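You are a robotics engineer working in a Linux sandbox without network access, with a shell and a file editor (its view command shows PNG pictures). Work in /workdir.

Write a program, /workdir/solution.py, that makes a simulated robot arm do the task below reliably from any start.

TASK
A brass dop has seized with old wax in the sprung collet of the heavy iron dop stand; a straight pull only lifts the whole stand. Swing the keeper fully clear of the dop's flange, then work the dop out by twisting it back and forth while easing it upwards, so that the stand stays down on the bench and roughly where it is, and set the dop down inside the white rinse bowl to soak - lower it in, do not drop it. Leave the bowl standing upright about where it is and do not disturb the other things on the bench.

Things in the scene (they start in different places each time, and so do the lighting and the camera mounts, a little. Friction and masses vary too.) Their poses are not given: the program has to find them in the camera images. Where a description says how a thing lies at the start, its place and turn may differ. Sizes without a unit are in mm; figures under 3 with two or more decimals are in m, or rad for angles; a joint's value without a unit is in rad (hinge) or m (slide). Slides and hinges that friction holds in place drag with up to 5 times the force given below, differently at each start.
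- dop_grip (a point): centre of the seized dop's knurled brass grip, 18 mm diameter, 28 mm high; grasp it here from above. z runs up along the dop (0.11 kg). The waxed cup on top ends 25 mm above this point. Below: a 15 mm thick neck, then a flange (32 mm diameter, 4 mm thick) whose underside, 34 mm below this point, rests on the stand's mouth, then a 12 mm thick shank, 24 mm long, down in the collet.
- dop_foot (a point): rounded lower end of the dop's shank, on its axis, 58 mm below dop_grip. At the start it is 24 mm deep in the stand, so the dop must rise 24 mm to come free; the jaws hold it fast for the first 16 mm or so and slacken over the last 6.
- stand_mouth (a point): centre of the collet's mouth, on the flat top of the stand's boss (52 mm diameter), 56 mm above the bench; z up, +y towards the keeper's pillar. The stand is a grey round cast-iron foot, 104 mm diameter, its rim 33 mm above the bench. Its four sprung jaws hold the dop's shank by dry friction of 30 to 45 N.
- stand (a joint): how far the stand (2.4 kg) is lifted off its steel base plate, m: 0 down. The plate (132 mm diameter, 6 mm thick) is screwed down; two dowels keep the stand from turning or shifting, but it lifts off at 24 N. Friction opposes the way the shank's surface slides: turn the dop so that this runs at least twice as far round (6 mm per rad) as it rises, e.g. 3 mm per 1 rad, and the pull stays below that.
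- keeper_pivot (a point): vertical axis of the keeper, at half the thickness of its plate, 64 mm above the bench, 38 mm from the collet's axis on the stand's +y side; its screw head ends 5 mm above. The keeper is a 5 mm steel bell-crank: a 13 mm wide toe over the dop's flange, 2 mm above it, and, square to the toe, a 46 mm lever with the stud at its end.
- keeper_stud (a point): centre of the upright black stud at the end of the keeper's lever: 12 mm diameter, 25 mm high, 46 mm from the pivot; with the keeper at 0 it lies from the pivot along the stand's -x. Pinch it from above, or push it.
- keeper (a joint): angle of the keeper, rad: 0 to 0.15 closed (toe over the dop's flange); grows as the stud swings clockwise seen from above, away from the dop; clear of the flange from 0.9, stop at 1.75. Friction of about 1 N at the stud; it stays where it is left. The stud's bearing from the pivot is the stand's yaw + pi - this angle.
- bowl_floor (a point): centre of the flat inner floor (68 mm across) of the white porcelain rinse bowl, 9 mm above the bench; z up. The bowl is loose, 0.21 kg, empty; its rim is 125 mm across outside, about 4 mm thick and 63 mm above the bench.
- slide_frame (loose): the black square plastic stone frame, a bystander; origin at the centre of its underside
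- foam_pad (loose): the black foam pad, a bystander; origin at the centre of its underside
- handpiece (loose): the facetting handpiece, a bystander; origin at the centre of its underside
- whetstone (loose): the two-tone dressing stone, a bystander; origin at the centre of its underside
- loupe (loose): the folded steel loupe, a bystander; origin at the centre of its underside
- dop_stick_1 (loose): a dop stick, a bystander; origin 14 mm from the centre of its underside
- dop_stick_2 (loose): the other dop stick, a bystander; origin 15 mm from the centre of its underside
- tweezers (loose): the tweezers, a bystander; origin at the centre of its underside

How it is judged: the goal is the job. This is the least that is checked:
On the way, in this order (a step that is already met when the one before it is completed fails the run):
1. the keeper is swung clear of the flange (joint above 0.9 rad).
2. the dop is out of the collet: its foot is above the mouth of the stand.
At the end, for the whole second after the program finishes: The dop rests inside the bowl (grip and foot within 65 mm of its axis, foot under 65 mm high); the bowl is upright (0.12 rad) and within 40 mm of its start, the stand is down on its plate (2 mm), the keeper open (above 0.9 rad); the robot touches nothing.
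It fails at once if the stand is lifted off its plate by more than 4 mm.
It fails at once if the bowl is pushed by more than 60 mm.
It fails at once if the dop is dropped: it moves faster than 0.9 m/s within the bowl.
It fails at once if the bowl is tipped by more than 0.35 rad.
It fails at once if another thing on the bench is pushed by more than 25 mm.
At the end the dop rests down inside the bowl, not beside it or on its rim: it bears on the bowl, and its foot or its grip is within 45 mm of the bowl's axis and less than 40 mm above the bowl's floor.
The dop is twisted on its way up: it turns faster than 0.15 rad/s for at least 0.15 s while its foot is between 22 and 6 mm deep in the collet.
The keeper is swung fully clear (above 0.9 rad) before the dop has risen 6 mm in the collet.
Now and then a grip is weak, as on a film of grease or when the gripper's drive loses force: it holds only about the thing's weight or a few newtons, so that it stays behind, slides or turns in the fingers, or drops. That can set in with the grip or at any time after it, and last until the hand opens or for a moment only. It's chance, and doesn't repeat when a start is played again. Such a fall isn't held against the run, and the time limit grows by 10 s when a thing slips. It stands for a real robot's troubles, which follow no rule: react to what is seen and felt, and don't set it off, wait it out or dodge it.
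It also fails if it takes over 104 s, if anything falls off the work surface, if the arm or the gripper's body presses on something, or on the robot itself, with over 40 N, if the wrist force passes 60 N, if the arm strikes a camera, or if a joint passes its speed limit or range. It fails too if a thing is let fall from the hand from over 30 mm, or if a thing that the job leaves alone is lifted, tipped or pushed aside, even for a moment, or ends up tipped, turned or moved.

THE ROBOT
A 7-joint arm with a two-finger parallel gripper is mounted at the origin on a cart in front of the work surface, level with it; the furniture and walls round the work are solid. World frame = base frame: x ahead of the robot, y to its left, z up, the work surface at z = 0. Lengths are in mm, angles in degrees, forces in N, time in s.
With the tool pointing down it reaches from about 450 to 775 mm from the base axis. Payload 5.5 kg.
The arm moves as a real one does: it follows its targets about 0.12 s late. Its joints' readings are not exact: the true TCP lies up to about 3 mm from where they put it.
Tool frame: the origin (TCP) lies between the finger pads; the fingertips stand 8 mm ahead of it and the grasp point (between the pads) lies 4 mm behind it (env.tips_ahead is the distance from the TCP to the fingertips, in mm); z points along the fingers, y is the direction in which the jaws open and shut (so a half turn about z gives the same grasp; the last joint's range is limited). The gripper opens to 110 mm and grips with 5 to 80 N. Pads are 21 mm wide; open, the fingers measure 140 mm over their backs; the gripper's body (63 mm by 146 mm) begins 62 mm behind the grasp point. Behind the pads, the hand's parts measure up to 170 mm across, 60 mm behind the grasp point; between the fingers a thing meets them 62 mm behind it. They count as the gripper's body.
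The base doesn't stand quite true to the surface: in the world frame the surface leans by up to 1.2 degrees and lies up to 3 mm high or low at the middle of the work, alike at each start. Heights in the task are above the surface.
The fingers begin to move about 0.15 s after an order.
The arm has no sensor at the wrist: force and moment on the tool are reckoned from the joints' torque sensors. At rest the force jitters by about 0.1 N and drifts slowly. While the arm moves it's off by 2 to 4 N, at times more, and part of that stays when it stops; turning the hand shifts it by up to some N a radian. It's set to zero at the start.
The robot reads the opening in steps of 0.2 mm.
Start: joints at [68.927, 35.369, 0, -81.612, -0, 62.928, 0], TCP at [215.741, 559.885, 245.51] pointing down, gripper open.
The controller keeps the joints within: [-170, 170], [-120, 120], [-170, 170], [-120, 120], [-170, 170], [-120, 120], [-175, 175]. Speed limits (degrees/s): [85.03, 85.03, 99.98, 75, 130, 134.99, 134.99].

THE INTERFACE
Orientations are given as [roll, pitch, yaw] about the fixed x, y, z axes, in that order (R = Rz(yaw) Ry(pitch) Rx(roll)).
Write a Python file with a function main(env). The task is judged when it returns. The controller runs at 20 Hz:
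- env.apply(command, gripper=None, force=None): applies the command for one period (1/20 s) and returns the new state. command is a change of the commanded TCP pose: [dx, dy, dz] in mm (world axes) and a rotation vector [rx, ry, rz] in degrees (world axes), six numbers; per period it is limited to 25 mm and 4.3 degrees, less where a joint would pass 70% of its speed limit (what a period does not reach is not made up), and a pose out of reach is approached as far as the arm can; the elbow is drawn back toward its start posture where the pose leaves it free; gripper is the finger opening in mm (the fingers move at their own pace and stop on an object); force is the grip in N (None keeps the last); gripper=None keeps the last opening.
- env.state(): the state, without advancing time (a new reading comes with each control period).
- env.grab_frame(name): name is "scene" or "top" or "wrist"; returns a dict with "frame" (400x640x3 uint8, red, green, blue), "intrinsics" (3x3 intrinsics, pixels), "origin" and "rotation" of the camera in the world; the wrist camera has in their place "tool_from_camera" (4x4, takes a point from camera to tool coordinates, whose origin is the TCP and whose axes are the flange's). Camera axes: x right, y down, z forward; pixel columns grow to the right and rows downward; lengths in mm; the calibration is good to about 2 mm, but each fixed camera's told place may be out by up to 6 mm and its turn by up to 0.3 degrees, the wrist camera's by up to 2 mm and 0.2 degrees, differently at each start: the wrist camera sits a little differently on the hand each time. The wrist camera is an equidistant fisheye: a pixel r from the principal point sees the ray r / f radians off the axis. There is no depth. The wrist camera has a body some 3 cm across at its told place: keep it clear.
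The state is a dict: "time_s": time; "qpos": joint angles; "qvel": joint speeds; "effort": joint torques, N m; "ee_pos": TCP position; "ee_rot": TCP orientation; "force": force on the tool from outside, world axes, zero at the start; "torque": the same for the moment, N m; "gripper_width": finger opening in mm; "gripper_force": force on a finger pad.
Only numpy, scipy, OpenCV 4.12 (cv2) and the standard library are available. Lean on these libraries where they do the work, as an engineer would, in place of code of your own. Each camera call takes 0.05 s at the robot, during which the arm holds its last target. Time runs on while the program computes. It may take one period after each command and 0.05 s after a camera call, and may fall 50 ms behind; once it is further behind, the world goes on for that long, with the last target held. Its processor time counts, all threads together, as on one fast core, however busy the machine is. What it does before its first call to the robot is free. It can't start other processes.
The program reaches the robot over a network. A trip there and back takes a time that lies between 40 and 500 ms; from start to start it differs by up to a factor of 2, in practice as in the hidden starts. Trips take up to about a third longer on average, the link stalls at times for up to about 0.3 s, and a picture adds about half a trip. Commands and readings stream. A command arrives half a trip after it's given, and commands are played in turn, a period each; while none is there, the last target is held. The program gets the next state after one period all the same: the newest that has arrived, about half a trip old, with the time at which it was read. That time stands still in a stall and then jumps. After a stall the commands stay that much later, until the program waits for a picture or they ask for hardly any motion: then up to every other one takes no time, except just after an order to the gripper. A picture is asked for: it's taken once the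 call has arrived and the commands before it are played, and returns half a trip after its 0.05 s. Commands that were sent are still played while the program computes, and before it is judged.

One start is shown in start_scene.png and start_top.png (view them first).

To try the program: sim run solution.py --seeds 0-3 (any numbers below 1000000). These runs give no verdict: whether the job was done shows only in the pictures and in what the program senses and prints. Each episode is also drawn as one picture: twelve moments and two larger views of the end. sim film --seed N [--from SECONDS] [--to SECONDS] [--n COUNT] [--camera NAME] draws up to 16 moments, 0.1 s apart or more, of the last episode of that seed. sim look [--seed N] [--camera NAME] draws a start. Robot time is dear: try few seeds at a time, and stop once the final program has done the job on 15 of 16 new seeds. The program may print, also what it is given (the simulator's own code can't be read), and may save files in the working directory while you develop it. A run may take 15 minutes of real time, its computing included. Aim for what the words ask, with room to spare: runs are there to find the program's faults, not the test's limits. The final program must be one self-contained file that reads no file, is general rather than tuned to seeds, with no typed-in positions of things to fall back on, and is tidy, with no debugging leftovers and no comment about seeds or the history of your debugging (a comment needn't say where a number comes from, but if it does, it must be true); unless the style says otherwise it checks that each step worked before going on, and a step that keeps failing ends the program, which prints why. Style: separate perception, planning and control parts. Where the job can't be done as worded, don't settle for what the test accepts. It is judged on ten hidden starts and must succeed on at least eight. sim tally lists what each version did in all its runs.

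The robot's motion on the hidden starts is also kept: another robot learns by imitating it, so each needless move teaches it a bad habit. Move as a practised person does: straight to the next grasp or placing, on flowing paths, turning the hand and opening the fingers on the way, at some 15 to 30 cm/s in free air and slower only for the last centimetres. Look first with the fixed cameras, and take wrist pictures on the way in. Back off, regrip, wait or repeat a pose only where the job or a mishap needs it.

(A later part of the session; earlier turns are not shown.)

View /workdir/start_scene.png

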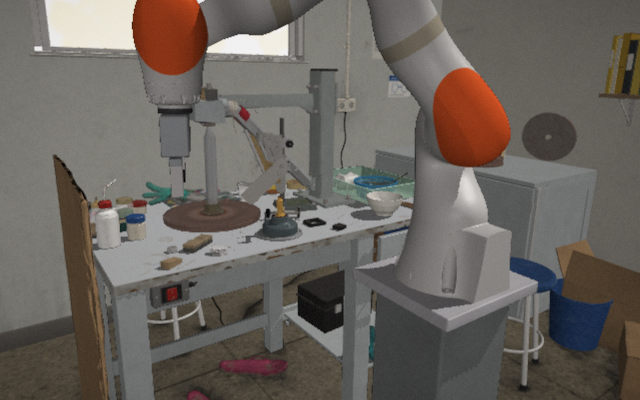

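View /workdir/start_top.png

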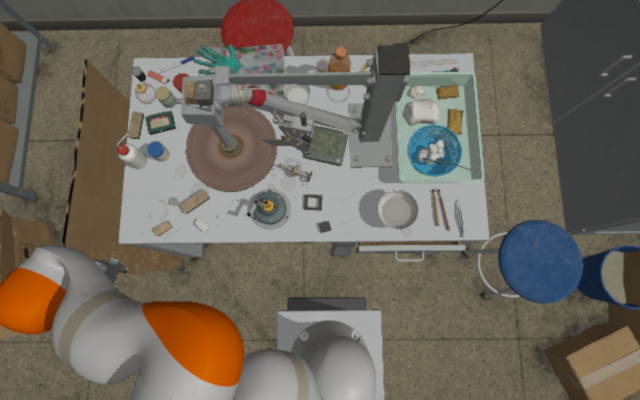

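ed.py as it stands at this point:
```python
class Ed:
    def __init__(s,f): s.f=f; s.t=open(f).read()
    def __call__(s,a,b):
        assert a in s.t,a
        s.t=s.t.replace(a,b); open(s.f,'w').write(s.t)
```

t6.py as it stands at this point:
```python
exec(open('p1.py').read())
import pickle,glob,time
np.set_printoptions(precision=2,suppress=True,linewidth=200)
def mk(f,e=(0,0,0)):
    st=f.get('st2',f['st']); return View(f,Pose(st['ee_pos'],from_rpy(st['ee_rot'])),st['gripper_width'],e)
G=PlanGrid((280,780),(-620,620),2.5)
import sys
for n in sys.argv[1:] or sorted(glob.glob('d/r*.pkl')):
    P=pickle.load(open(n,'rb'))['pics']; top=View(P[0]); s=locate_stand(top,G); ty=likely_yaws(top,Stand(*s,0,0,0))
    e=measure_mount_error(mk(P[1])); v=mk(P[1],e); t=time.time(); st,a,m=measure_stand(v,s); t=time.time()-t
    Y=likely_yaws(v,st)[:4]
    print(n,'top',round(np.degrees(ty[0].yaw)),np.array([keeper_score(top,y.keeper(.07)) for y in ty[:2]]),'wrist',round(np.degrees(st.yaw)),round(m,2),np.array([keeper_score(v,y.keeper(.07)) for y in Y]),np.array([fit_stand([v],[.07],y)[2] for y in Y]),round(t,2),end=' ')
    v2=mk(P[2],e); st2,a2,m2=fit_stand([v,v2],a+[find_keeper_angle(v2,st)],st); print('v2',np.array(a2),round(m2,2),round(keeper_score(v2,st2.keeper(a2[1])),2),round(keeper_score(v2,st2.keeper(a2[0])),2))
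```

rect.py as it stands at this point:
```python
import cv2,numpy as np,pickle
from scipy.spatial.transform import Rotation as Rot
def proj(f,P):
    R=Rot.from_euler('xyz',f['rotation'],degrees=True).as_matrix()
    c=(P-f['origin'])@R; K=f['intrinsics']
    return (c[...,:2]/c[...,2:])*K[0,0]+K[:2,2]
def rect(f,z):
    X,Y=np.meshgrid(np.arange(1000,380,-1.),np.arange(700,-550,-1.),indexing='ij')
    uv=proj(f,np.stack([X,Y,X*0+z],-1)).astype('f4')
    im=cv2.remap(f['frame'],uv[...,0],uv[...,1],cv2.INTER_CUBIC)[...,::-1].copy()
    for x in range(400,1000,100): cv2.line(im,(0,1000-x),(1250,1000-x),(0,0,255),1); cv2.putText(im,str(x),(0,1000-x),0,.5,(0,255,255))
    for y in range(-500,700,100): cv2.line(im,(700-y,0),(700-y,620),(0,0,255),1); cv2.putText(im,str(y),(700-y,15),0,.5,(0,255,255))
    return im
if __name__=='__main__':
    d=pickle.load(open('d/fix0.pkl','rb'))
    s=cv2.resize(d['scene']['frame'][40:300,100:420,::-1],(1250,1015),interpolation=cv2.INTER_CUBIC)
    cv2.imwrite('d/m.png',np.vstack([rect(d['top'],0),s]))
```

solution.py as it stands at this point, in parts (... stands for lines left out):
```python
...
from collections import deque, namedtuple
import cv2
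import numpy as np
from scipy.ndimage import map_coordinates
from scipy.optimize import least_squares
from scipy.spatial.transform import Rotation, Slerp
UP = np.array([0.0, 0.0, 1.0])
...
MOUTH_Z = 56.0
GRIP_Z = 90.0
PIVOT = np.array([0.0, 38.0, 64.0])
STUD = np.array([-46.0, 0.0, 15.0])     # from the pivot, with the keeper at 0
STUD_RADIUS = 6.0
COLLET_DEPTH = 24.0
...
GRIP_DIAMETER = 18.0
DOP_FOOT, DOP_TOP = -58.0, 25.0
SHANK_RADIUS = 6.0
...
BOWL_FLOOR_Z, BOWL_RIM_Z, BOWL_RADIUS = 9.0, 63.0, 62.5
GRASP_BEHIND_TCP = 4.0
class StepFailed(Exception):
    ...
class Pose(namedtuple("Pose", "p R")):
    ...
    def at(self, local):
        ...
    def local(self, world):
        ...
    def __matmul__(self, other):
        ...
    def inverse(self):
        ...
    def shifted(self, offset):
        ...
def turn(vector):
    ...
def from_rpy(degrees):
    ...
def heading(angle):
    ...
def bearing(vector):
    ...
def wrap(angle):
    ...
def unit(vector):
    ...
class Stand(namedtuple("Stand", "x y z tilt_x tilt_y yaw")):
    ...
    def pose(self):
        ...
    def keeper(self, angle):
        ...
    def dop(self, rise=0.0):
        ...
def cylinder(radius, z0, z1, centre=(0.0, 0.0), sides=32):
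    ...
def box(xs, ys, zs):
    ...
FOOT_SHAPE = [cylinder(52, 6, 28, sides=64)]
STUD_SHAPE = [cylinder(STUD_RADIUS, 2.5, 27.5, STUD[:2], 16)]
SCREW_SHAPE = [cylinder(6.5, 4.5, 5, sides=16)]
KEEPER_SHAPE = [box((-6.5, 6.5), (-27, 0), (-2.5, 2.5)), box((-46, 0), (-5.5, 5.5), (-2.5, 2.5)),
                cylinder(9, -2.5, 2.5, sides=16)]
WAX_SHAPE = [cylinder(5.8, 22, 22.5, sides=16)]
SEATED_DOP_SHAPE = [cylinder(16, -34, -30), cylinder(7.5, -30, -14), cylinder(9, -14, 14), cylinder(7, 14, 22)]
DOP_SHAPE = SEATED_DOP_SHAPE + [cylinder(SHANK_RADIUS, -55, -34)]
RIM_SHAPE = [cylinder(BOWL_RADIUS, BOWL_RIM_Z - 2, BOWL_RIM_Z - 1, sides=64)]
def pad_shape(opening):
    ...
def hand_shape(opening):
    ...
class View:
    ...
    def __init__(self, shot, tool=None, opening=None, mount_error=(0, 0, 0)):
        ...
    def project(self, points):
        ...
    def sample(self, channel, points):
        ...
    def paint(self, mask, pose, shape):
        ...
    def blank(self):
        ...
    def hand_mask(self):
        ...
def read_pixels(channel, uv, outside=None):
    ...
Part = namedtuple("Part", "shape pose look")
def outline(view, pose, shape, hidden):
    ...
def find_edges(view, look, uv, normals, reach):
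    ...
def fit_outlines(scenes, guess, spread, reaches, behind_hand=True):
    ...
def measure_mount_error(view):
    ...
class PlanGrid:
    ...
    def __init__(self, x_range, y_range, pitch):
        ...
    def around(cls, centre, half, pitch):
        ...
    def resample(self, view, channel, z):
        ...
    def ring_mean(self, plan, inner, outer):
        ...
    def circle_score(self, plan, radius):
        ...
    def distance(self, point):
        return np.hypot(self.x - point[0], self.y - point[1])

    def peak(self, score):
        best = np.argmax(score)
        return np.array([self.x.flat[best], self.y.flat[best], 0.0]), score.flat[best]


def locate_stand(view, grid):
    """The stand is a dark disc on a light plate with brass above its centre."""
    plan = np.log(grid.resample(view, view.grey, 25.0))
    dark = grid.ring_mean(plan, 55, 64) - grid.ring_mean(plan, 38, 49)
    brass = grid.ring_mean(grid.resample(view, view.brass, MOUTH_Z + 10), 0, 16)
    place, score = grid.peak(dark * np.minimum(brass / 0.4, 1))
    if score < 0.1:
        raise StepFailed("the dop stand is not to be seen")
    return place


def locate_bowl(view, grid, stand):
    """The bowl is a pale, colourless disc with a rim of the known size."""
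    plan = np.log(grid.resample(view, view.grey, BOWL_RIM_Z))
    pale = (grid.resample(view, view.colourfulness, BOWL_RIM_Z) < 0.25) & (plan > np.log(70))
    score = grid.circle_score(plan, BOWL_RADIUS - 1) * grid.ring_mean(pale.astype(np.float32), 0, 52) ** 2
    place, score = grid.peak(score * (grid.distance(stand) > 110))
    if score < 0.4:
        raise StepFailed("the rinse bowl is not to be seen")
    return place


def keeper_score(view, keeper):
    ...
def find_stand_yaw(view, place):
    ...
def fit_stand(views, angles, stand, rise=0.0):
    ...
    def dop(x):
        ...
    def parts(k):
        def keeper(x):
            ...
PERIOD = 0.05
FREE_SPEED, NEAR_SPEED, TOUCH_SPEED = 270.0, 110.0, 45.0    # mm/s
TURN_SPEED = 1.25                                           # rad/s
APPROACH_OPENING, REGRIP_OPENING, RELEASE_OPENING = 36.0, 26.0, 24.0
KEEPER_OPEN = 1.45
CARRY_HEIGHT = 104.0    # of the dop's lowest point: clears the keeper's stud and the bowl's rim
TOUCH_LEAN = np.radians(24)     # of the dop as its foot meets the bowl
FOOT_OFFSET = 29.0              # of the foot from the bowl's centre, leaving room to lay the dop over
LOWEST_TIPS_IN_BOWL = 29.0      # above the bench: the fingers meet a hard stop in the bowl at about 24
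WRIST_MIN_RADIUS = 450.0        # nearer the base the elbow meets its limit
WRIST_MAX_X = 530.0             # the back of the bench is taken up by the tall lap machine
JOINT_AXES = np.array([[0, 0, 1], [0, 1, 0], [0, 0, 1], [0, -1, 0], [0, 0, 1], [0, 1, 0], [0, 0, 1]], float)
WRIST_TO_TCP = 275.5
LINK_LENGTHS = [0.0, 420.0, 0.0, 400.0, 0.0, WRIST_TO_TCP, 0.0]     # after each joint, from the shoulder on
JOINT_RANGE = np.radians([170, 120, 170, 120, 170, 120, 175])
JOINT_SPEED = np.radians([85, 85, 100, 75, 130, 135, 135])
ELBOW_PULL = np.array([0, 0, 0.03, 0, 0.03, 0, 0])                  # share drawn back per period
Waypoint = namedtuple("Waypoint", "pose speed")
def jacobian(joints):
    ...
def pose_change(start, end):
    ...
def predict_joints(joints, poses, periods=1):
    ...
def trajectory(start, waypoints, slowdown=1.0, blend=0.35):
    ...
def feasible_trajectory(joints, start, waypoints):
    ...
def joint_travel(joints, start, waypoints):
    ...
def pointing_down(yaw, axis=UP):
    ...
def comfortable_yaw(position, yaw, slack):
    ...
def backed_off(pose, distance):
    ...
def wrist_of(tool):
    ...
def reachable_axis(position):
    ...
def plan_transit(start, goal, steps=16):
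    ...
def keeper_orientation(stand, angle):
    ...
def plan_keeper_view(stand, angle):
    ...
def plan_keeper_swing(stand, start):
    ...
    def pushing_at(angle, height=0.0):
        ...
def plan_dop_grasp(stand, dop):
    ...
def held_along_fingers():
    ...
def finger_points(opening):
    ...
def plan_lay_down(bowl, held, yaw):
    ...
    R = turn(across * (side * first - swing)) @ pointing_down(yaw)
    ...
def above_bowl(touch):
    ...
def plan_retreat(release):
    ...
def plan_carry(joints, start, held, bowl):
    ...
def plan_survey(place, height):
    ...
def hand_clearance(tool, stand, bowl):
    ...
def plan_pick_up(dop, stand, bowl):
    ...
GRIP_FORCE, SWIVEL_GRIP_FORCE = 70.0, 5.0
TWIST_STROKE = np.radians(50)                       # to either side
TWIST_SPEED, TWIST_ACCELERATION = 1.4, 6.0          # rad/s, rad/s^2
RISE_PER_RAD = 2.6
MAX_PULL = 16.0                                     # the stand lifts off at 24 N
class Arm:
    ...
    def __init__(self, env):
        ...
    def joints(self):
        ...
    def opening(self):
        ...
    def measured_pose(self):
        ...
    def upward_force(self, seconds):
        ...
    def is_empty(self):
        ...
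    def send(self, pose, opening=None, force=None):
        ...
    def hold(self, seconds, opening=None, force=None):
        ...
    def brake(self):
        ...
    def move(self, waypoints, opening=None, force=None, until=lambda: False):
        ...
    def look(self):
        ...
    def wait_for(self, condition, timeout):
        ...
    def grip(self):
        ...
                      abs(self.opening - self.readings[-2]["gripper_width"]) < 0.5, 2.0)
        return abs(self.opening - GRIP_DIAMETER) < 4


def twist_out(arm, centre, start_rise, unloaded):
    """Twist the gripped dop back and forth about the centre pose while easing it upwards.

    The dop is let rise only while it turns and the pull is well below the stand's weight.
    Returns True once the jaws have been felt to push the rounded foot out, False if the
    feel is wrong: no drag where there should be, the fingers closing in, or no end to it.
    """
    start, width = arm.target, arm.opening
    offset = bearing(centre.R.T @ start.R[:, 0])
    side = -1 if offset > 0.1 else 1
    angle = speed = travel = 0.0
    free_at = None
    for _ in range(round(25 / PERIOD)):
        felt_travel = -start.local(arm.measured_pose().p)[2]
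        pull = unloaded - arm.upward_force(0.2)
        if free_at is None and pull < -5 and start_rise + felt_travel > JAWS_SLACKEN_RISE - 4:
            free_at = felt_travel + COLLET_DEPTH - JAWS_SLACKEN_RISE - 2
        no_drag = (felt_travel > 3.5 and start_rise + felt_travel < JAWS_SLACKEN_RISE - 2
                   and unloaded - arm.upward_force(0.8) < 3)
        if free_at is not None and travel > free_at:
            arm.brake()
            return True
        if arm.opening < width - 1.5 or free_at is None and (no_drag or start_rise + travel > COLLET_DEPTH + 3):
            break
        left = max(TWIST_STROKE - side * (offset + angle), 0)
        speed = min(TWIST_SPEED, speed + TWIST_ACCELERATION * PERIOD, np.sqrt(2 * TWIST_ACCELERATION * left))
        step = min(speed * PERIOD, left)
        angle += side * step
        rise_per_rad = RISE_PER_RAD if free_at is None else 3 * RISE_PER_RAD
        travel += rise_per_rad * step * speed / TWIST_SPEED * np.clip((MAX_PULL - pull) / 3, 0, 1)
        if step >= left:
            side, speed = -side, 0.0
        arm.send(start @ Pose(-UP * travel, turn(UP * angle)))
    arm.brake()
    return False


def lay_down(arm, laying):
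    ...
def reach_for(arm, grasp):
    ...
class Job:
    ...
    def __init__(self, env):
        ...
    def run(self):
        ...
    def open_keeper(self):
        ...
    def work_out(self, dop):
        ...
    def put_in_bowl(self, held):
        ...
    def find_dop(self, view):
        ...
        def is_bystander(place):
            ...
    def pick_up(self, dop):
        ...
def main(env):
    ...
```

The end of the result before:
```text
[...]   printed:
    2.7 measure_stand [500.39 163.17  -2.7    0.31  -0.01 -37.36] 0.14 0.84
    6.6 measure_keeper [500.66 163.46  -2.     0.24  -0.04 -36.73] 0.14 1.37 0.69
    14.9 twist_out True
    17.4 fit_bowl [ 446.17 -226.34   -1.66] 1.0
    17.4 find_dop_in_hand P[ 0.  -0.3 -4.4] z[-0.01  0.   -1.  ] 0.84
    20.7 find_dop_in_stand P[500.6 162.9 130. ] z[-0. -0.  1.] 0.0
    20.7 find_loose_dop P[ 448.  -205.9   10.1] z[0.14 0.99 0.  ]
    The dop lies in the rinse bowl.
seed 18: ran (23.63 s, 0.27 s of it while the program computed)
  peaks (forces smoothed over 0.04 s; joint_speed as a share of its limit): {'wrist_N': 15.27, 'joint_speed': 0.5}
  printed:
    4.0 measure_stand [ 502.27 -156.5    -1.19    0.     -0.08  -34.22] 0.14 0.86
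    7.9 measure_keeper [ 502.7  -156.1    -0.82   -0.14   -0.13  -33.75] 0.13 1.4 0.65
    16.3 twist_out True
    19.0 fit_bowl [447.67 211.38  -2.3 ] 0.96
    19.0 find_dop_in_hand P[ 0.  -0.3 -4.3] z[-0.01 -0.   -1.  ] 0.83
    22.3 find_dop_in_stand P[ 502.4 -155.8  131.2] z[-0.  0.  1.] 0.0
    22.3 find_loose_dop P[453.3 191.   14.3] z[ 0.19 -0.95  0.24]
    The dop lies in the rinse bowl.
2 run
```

```bash
cd /workdir; grep -n "^def \|^class " solution.py | awk -F'[ (]' '{print $2}' | sort | uniq -d; wc -l p1.py p2.py; python3 - <<'E'
exec(open('solution.py').read())
np.set_printoptions(precision=1,suppress=True)
st=Stand(439.3,-139.8,-.3,0,0,-.33); bowl=np.array([485,198,0.]); a=unit(np.array([-.8,.59,-.16])); dop=Pose(np.array([387.2,82.5,11.1]),turn(UP*bearing(a))@turn([0,np.arccos(a[2]),0]))
yaw=bearing(a); up=pointing_down(yaw,reachable_axis(dop.p)); tips=box((-12,12),(-29,29),(8,))
for roll in 0,-.3,.3:
  for pitch in -.35,0,.35:
    R=turn(a*roll)@up@turn([0,pitch,0]); t=Pose(dop.at(UP*-3)+R[:,2]*4,R); sh=max(2.7-t.at(tips)[:,2].min(),0)/-R[2,2]; t=backed_off(t,sh)
    print(roll,pitch,round(sh,1),np.hypot(*wrist_of(t)[:2]).round(),hand_clearance(t,st,bowl).round(1))
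E
sim film --seed 15 --from 18.3 --to 19.8 --n 16 --camera wrist
```

```text
  503 p1.py
  582 p2.py
 1085 total
0 -0.35 9.9 393.0 4.0
0 0 8.8 452.0 4.0
0 0.35 12.9 518.0 0.7
-0.3 -0.35 10.1 324.0 29.1
-0.3 0 8.8 396.0 25.3
-0.3 0.35 13.0 477.0 25.3
0.3 -0.35 18.8 468.0 -17.4
0.3 0 17.4 517.0 -18.0
0.3 0.35 22.5 570.0 -7.9
picture: /workdir/pics/part_3_15.png
```

```bash
cd /workdir; python3 - <<'E'
from ed import Ed
r=Ed('p2.py')
r("product((0, -0.3, 0.3, -0.6, 0.6), (towards_cup, 0, -towards_cup),\n                                              (-3, -11), (0, 5))","product((0, -0.12, 0.12, -0.3, 0.3, -0.6, 0.6), (towards_cup, 0, -towards_cup),\n                                              (-3, -11), (0, 5))")
r("max(stand.z + 3 - tool.at(tips)","max(stand.z + 2 - tool.at(tips)")
r('''                self.bowl = place
''','''                self.bowl = np.r_[place[:2], max(place[2], self.stand.z - 3)]   # to err low would jam the fingers
''')
r("KEEPER_MATCH, BOWL_MATCH = 0.4, 0.5    #","KEEPER_MATCH, BOWL_MATCH = 0.4, 0.5     #")
r('''        if arm.opening < width - 1.5 or free_at is None and (slipping or start_rise + travel > COLLET_DEPTH + 3):
''','''        overdue = start_rise + travel > COLLET_DEPTH + 3
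        if arm.opening < width - 1.5 or (free_at is None and (slipping or overdue)):
''')
r("The dop is let rise only","The dop is raised only")
E
cat p1.py p2.py > solution.py; awk 'length>120{print FILENAME": "FNR}' solution.py; sed -n '1,/--- planning/p' solution.py | sed -n '1,45p;112,150p;375,503p'
python3 -c "
import cv2,numpy as np
a=cv2.imread('pics/part_3_15.png'); print(a.shape); h,w=a.shape[0]//4,a.shape[1]//4
t=[cv2.resize(a[i*h+int(h*.3):i*h+int(h*.68),j*w+int(w*.38):j*w+int(w*.68)],(360,340),interpolation=cv2.INTER_CUBIC) for i in range(4) for j in range(4)]
cv2.imwrite('d/m.png',np.vstack([np.hstack(t[i:i+4]) for i in range(0,16,4)]))"
```

View /workdir/d/m.png

```text
"""Free a seized dop from its stand and lay it in the rinse bowl.

Lengths are in mm, forces in N and angles in rad unless a name says otherwise.
The file has three parts - perception, planning, control - and the job that ties them together.
"""
from collections import deque, namedtuple
from functools import partial
from itertools import product

import cv2
import numpy as np
from scipy.ndimage import map_coordinates, maximum_filter1d
from scipy.spatial.transform import Rotation, Slerp

UP = np.array([0.0, 0.0, 1.0])

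# Stand frame: origin on the bench under the collet, +y towards the keeper's pivot.
MOUTH_Z = 56.0
GRIP_Z = 90.0
PIVOT = np.array([0.0, 38.0, 64.0])
STUD = np.array([-46.0, 0.0, 15.0])     # from the pivot, with the keeper at 0
STUD_RADIUS = 6.0
COLLET_DEPTH = 24.0
JAWS_SLACKEN_RISE = 16.0

# Dop frame: origin at the centre of the grip, +z towards the waxed cup.
GRIP_DIAMETER = 18.0
SHANK_RADIUS = 6.0
DOP_FOOT = np.array([0.0, 0.0, -58.0])
FOOT_BALL = DOP_FOOT + UP * SHANK_RADIUS    # centre of the rounded end

# Bowl frame: origin on the bench under its centre.
BOWL_RIM_Z, BOWL_RADIUS = 63.0, 62.5
BOWL_INSIDE = np.array([[34.0, 9.0], [46.0, 24.0], [55.5, 42.0], [58.5, BOWL_RIM_Z]])   # radius, height

GRASP_BEHIND_TCP = 4.0


class StepFailed(Exception):
    """A step of the job did not work and cannot be put right."""


class Pose(namedtuple("Pose", "p R")):
    """A rigid pose: position and rotation matrix."""

    return np.vstack([np.c_[ring, np.full(sides, z)] for z in (z0, z1)])


def box(xs, ys, zs):
    return np.array([[x, y, z] for x in xs for y in ys for z in zs], float)


# Shapes are lists of convex pieces, each given by its vertices.
FOOT_SHAPE = [cylinder(52, 6, 28, sides=64)]
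STUD_SHAPE = [cylinder(STUD_RADIUS, 2.5, 27.5, STUD[:2], 16)]
SCREW_SHAPE = [cylinder(6.5, 4.5, 5, sides=16)]
KEEPER_SHAPE = [box((-6.5, 6.5), (-27, 0), (-2.5, 2.5)), box((-46, 0), (-5.5, 5.5), (-2.5, 2.5)),
                cylinder(9, -2.5, 2.5, sides=16)]
WAX_SHAPE = [cylinder(5.8, 22, 22.5, sides=16)]
BRASS_SHAPE = [cylinder(16, -34, -30), cylinder(7.5, -30, -14), cylinder(9, -14, 14), cylinder(7, 14, 22)]
BOWL_RINGS = [(46.3, 25.0), (55.8, 43.0), (61.0, 62.0)]     # radius and height of its visible circles
DOP_POINTS = np.vstack(BRASS_SHAPE + [FOOT_BALL + cylinder(SHANK_RADIUS * np.cos(a), *[-SHANK_RADIUS * np.sin(a)] * 2)
                                      for a in (0, 0.5, 1, 1.5)])


def pad_shape(opening):
    return [box((-10.5, 10.5), (s * opening / 2, s * (opening / 2 + 2.7)), (-18, 8)) for s in (-1, 1)]


def hand_shape(opening):
    """What of the hand hides the scene from the wrist camera: far finger, near finger, body."""
    y = opening / 2
    fingers = [np.vstack([box((-11, 11), (s * y, s * (y + 14)), (8,)),
                          box((-12, 12), (s * y, s * (y + 24)), (-45,))]) for s in (-1, 1)]
    body = [box((-23, 30), (y0, y0 + 20), (-67, -66)) for y0 in range(-80, 80, 20)]
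    return fingers + body


class View:
    """A picture, the pose of the camera that took it, and the colour channels worked with."""

    def __init__(self, shot, tool=None, opening=None, mount_error=(0, 0, 0)):
        self.K = shot["intrinsics"]
        self.tool, self.opening = tool, opening
    def parts(k):
        def keeper(x):
            return Stand(*x[:6]).keeper(x[6 + k])
        return [Part(WAX_SHAPE, dop, "dark"), Part(STUD_SHAPE, keeper, "dark"), Part(SCREW_SHAPE, keeper, "dark"),
                Part(KEEPER_SHAPE, keeper, "any"), Part(BRASS_SHAPE, dop, "brass"),
                Part(FOOT_SHAPE, lambda x: Stand(*x[:6]).pose, "dark")]

    scenes = [(view, view.hand_mask(), parts(k)) for k, view in enumerate(views)]
    spread = [5, 5, 5, 0.012, 0.012, 0.1] + [0.1] * len(views)
    x, support = fit_outlines(scenes, [*stand, *angles], spread, (7, 4, 2, 2))
    return Stand(*x[:6]), list(x[6:]), np.mean(support[-5:-2])


def measure_stand(view, guess):
    """Find the stand near the guess in a first wrist picture: its round parts first, then its turn."""
    round_parts = [Part(WAX_SHAPE, lambda x: Pose(x + UP * GRIP_Z, np.eye(3)), "dark"),
                   Part(BRASS_SHAPE, lambda x: Pose(x + UP * GRIP_Z, np.eye(3)), "brass"),
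                   Part(FOOT_SHAPE, lambda x: Pose(x, np.eye(3)), "dark")]
    place = locate_stand(view, PlanGrid.around(guess, 100, 2.0))
    place, _ = fit_outlines([(view, view.hand_mask(), round_parts)], place, [5, 5, 5], (8, 4, 2))
    fits = [fit_stand([view], [0.07], stand) for stand in likely_yaws(view, Stand(*place, 0, 0, 0))[:3]]
    return max(fits, key=lambda fit: fit[2])


def measure_keeper(views, angles, stand, expected):
    """Add the keeper's angle in the newest view to the fit, trying the likeliest angle and the expected one."""
    likeliest = max(np.arange(0, 1.76, 0.05), key=lambda angle: keeper_score(views[-1], stand.keeper(angle)))
    return max((fit_stand(views, angles + [angle], stand) for angle in (likeliest, expected)), key=lambda fit: fit[2])


def fit_bowl(view, guess):
    """Refine the bowl's place on the rings it shows from above. Also returns how well they match."""
    hidden = cv2.dilate(view.hand_mask(), np.ones((5, 5), np.uint8))
    grid, light = PlanGrid.around(guess, 104, 1.25), np.where(hidden, np.nan, np.log(view.grey))
    score = sum(grid.circle_score(grid.resample(view, light, guess[2] + z), radius) for radius, z in BOWL_RINGS)
    start = grid.peak(score * (grid.distance(guess) < 40))[0] + UP * guess[2]
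    rings = [Part([cylinder(radius, z - 0.1, z, sides=64)], lambda x: Pose(x, np.eye(3)), "any")
             for radius, z in BOWL_RINGS]
    place, support = fit_outlines([(view, hidden, rings)], start, [4, 4, 4], (5, 3, 2, 2))
    return place, np.mean(np.sort(support)[1:])     # in flat light one of the rings may not show


def dop_overlap(view, hidden, dop):
    """Intersection over union of the dop's brass at this pose with the brass seen around it."""
    drawn = view.paint(view.blank(), dop, BRASS_SHAPE)
    x, y, width, height = cv2.boundingRect(drawn)
    window = np.s_[max(y - 12, 0):y + height + 12, max(x - 12, 0):x + width + 12]
    drawn, brass, seen = drawn[window] > 0, view.brass[window] > 0.5, hidden[window] == 0
    return np.sum(drawn & brass & seen) / max(np.sum((drawn | brass) & seen), 150)


def fit_dop(views, candidates, spread, between_fingers=False, tries=1):
    """Refine the best of the candidate poses; spread is for shift and turn in the dop's own axes.

    Returns the pose and how well it overlaps the brass in the pictures, 0 to 1.
    """
    masks = [view.hand_mask(between_fingers) for view in views]

    def overlap(dop):
        return min(dop_overlap(view, mask, dop) for view, mask in zip(views, masks))

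    def refine(start):
        def pose(x):
            return start @ Pose(x[:3], turn([x[3], x[4], 0]))
        scenes = [(view, mask, [Part(BRASS_SHAPE, pose, "brass")]) for view, mask in zip(views, masks)]
        return pose(fit_outlines(scenes, np.zeros(5), spread, (6, 3, 2))[0])

    best = max(map(refine, sorted(candidates, key=overlap)[-tries:]), key=overlap)
    return best, overlap(best)


def find_dop_in_stand(view, stand, between_fingers):
    risen = [stand.dop(rise) for rise in range(0, 44, 2)]
    return fit_dop([view], risen, [0.7, 0.7, 4, 0.02, 0.02], between_fingers)


def find_dop_in_hand(view, held):
    """The dop's pose in the tool frame; it may have slid or swung between the pads since it was gripped."""
    moved = [view.tool @ Pose(np.zeros(3), turn([0, swing, 0])) @ held @ Pose(-UP * slide, np.eye(3))
             for swing in np.arange(-0.6, 0.61, 0.15) for slide in range(-6, 31, 4)]
    spread = [1, 1, 4, 0.05, 0.05]
    dop, overlap = fit_dop([view], [view.tool @ held], spread, between_fingers=True)
    if overlap < 0.75:
        dop, overlap = fit_dop([view], moved, spread, between_fingers=True, tries=3)
    return view.tool.inverse() @ dop, overlap


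def was_bare_bench(top, place):
    """Whether the first picture shows the pale bench round this place and nothing brassy on it."""
    ticks = np.linspace(-1, 1, 7)
    patch = box(ticks, ticks, (0,))
    return ((top.sample(top.colourfulness, place + 30 * patch) < 0.18).mean() > 0.6
            and (top.sample(top.brass, place + 14 * patch) > 0.3).mean() < 0.2)


def clutter(views, points):
    """Share of these points near the bench that are dark in every picture; shadows move, things stay."""
    around = points.mean(axis=0) + cylinder(70, 0, 0)
    light = [view.sample(view.grey, points) / np.median(view.sample(view.grey, around)) for view in views]
    return np.mean(np.max(light, axis=0) < 0.7)


def find_loose_dop(view, bench_z, is_possible):
    """Search a wrist picture for the dop lying or leaning at any possible place; None if it is not there."""
    brass = ((view.brass > 0.5) & (view.hand_mask() == 0)).astype(np.uint8)
    brass = cv2.morphologyEx(brass, cv2.MORPH_CLOSE, np.ones((5, 5), np.uint8))
    count, labels, stats, centres = cv2.connectedComponentsWithStats(brass)
    best, best_overlap = None, 0.5
    for label in range(1, count):
        place = view.on_level(centres[label], bench_z + 15)
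        distance = np.linalg.norm(place - view.camera.p)
        area = stats[label, cv2.CC_STAT_AREA] * (distance / view.K[0, 0]) ** 2
        if not (400 < area < 3500 and distance < 500 and is_possible(place)):
            continue
        pixels = np.argwhere(labels == label)[:, ::-1]
        long_axis = np.linalg.eigh(np.cov(pixels.T))[1][:, 1]
        along = bearing(view.on_level(centres[label] + long_axis, bench_z + 15) - place)
        candidates = [Pose(view.on_level(centres[label], bench_z + z), turn(UP * yaw) @ turn([0, lean, 0]))
                      @ Pose(UP * 9, np.eye(3))
                      for z in (13, 35, 60) for yaw in (along, along + np.pi) for lean in (0.6, 1.0, 1.35, 1.7, 2.1)]
        dop, overlap = fit_dop([view], candidates, [4, 4, 4, 0.2, 0.2], tries=4)
        if overlap > best_overlap:
            best, best_overlap = dop, overlap
    return best


def lies_in_bowl(dop, bowl):
    ends = np.array([dop.at(DOP_FOOT), dop.p]) - bowl
    return np.hypot(ends[:, 0], ends[:, 1]).max() < BOWL_INSIDE[-1, 0] and ends[:, 2].min() < 45
(900, 1200, 3)
```

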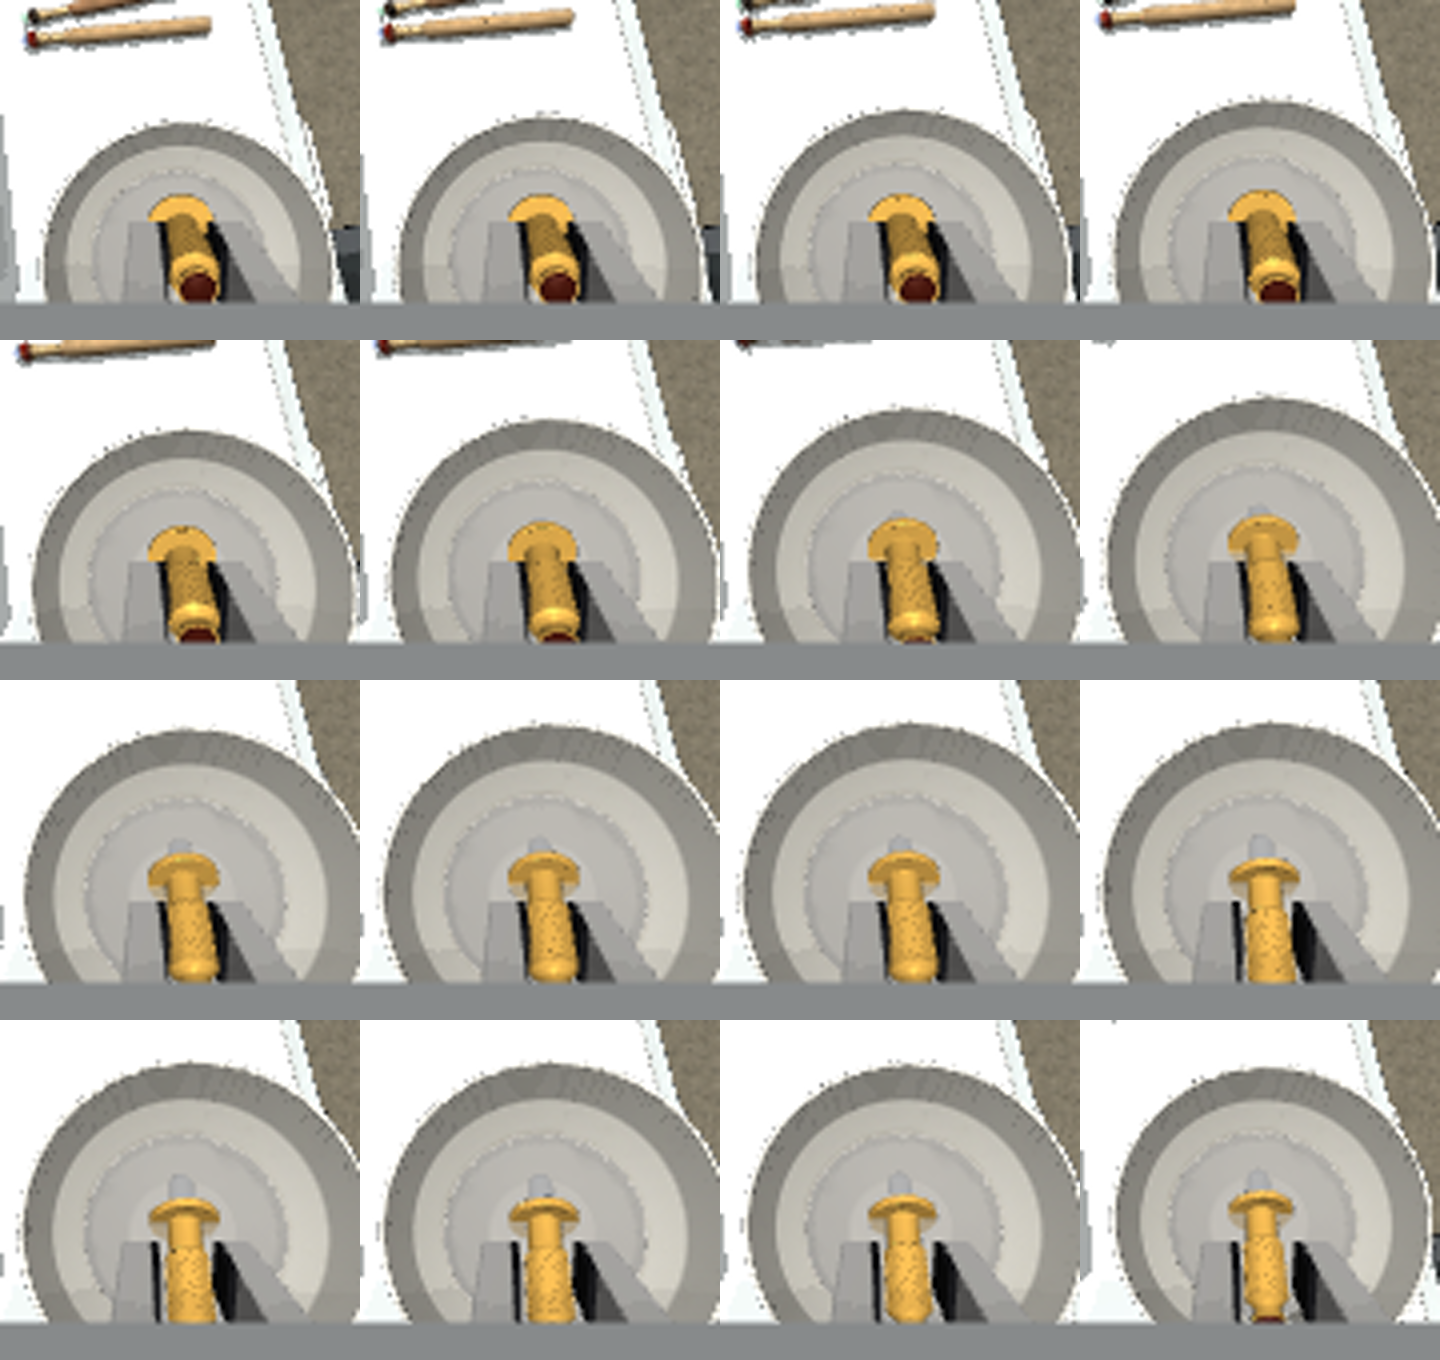

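```bash
cd /workdir; for s in $(seq 24 95); do p=$(sim look --seed $s --camera top | awk '{print $2}'); mv $p d/looktop_$s.png; done
cat > t11.py <<'E'
exec(open('solution.py').read())
import pickle
f=pickle.load(open('d/fix0.pkl','rb'))['top']; G=PlanGrid((280,780),(-620,620),2.5); S=[]
pk=PlanGrid.peak
def peak(s,sc):
    p,v=pk(s,sc); S.append((v,(sc*(s.distance(p)>45)).max())); return p,v
PlanGrid.peak=peak; ims=[]
for k in range(96):
    im=cv2.imread(f'd/looktop_{k}.png'); v=View({**f,'frame':im[...,::-1]})
    try: s=locate_stand(v,G); b=locate_bowl(v,G,s)
    except StepFailed as e: print(k,e); continue
    st=likely_yaws(v,Stand(*s,0,0,0))[0]
    if abs(st.yaw)>.9: print('yaw',k,np.degrees(st.yaw))
    for p in s+UP*30,b+UP*60:
        u=v.project(p).round().astype(int); ims.append(cv2.resize(im[u[1]-28:u[1]+28,u[0]-28:u[0]+28],(96,96)))
S=np.array(S).reshape(-1,2,2); print('stand min',np.sort(S[:,0,0])[:4],'ratio',np.sort(S[:,0,1]/S[:,0,0])[-4:]); print('bowl min',np.sort(S[:,1,0])[:4],'ratio',np.sort(S[:,1,1]/S[:,1,0])[-4:])
ims+=[ims[0]*0]*(-len(ims)%16); cv2.imwrite('d/m.png',np.vstack([np.hstack(ims[i:i+16]) for i in range(0,len(ims),16)]))
E
python3 t11.py
```

View /workdir/d/m.png

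```text
yaw 19 111.0
yaw 65 96.00000000000001
yaw 73 93.0
yaw 84 144.0
stand min [0.14860521 0.26732692 0.27291822 0.2759266 ] ratio [0.8792625 0.8918313 0.9425904 0.9810993]
bowl min [0.6481096  0.7109701  0.7341964  0.74336046] ratio [0.75424176 0.7676705  0.80158746 0.80554813]
```

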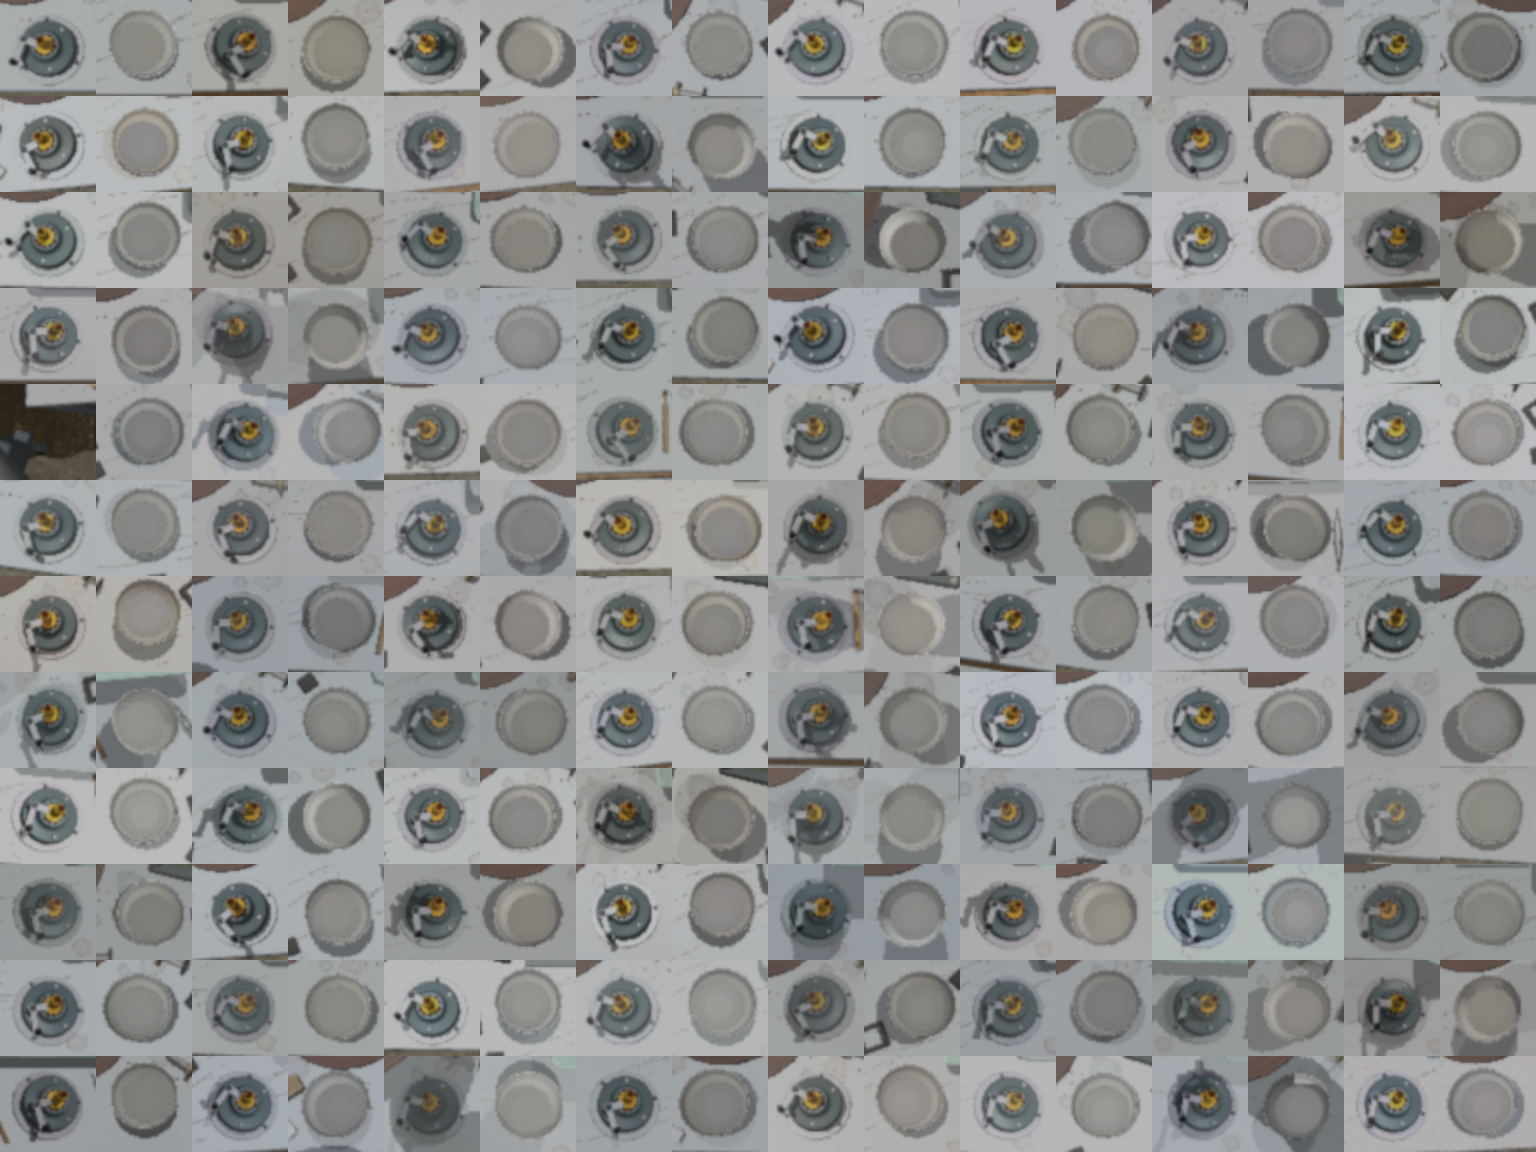

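```bash
cd /workdir; python3 - <<'E'
from ed import Ed
r=Ed('p1.py')
def between(a,b): return r.t[r.t.index(a):r.t.index(b)]
r(between("def locate_stand","def locate_bowl"),'''def locate_stand(view, grid):
    """The stand is a dark, round, colourless foot on a light plate with brass above its centre."""
    plan = np.log(grid.resample(view, view.grey, 22.0))
    dark = np.clip((grid.ring_mean(plan, 55, 64) - grid.ring_mean(plan, 38, 49)) / 0.25, 0, 1)
    plain = grid.ring_mean((grid.resample(view, view.brass, 22.0) < 0.1).astype(np.float32), 34, 66)
    brass = np.minimum(grid.ring_mean(grid.resample(view, view.brass, MOUTH_Z + 10), 0, 16) / 0.3, 1)
    place, score = grid.peak(grid.circle_score(plan, 52) * dark * plain ** 2 * brass)
    if score < 0.15:
        raise StepFailed("the dop stand is not to be seen")
    return place


''')
r("from collections","from collections")
r('''DOP_POINTS = np.vstack(BRASS_SHAPE + [FOOT_BALL + cylinder(SHANK_RADIUS * np.cos(a), *[-SHANK_RADIUS * np.sin(a)] * 2)
                                      for a in (0, 0.5, 1, 1.5)])
''','''FOOT_POINTS = [FOOT_BALL + SHANK_RADIUS * cylinder(np.cos(a), 0, -np.sin(a)) for a in (0.5, 1.0, 1.5)]
DOP_POINTS = np.vstack(BRASS_SHAPE + FOOT_POINTS + [cylinder(SHANK_RADIUS, FOOT_BALL[2], -34)])
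''')
E
cat p1.py p2.py > solution.py; python3 t11.py; python3 t6.py | cut -c1-200
python3 - <<'E'
exec(open('solution.py').read())
import pickle,glob
pk=PlanGrid.peak; S=[]
def peak(s,sc):
    p,v=pk(s,sc); S.append(round(float(v),2)); return p,v
G=PlanGrid((280,780),(-620,620),2.5)
for n in sorted(glob.glob('d/[ra]*.pkl')):
    P=pickle.load(open(n,'rb'))['pics']; PlanGrid.peak=pk; s=locate_stand(View(P[0]),G); st=P[1]['st']; PlanGrid.peak=peak
    locate_stand(View(P[1],Pose(st['ee_pos'],from_rpy(st['ee_rot'])),36),PlanGrid.around(s,100,2.))
print(S)
E
```

View /workdir/d/m.png

```text
yaw 73 96.00000000000001
stand min [0.6324642 0.7146306 0.7347214 0.7466597] ratio [0.23268437 0.24868505 0.24925144 0.25564927]
bowl min [0.6481096  0.7109701  0.7341964  0.74336046] ratio [0.75424176 0.7676705  0.80158746 0.80554813]
d/r0.pkl top -15 [0.44 0.23] wrist -16 0.73 [ 0.38 -0.12 -0.17 -0.17] [0.74 0.22 0.1  0.07] 0.08 v2 [0.06 1.33] 0.71 0.32 -0.12
d/r1.pkl top 36 [0.54 0.26] wrist 35 0.78 [ 0.58 -0.04 -0.12 -0.13] [0.78 0.17 0.16 0.09] 0.07 v2 [0.11 1.35] 0.72 0.4 -0.24
d/r10.pkl top 27 [0.47 0.08] wrist 26 0.78 [ 0.55  0.02 -0.01 -0.08] [0.8  0.04 0.04 0.18] 0.07 v2 [0.08 1.38] 0.67 0.33 -0.14
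d/r11.pkl top -36 [0.43 0.27] wrist -38 0.74 [ 0.54  0.24 -0.11 -0.18] [0.74 0.14 0.16 0.12] 0.07 v2 [0.05 1.37] 0.73 0.43 -0.08
d/r12.pkl top -24 [0.59 0.13] wrist -26 0.8 [0.6  0.11 0.08 0.06] [0.79 0.08 0.07 0.09] 0.08 v2 [0.04 1.39] 0.58 0.42 0.01
d/r15.pkl top -36 [0.36 0.16] wrist -37 0.84 [ 0.6   0.06  0.05 -0.11] [0.84 0.05 0.05 0.07] 0.07 v2 [0.14 1.37] 0.69 0.33 -0.14
d/r18.pkl top -27 [0.39 0.13] wrist -34 0.86 [ 0.55  0.08 -0.05 -0.12] [0.86 0.11 0.08 0.08] 0.07 v2 [0.13 1.4 ] 0.65 0.15 -0.37
d/r2.pkl top -33 [0.4  0.19] wrist -33 0.75 [ 0.54  0.3   0.03 -0.12] [0.76 0.13 0.06 0.1 ] 0.07 v2 [0.1  1.38] 0.63 0.44 -0.12
d/r3.pkl top 12 [0.3  0.04] wrist 6 0.76 [ 0.5  -0.18 -0.23 -0.23] [0.77 0.07 0.13 0.14] 0.07 v2 [0.09 1.34] 0.77 0.24 -0.12
d/r4.pkl top -33 [0.41 0.2 ] wrist -34 0.78 [ 0.44 -0.09 -0.1  -0.13] [0.78 0.17 0.19 0.15] 0.07 v2 [0.12 1.37] 0.67 0.42 -0.29
d/r5.pkl top -15 [0.54 0.01] wrist -19 0.7 [0.5  0.19 0.09 0.06] [0.7  0.28 0.18 0.04] 0.07 v2 [0.15 1.42] 0.58 0.4 -0.26
d/r6.pkl top -12 [0.29 0.15] wrist -11 0.81 [ 0.52  0.03  0.01 -0.08] [0.79 0.07 0.08 0.24] 0.07 v2 [0.15 1.39] 0.75 0.46 0.01
d/r7.pkl top -15 [0.4  0.06] wrist -23 0.75 [ 0.56  0.01 -0.07 -0.09] [0.75 0.1  0.05 0.17] 0.07 v2 [0.07 1.38] 0.67 0.41 -0.22
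d/r8.pkl top 30 [0.47 0.17] wrist 23 0.76 [ 0.55  0.26 -0.06 -0.1 ] [0.75 0.11 0.06 0.15] 0.07 v2 [0.03 1.39] 0.6 0.42 0.04
d/r9.pkl top 21 [0.54 0.17] wrist 22 0.68 [ 0.56  0.13  0.   -0.02] [0.68 0.08 0.08 0.13] 0.07 v2 [0.12 1.38] 0.57 0.41 0.03
[0.83, 0.84, 0.78, 0.76, 0.79, 0.84, 0.8, 0.82, 0.8, 0.77, 0.84, 0.77, 0.83, 0.83, 0.82, 0.8, 0.76, 0.79, 0.81, 0.84, 0.79, 0.79, 0.82]
```

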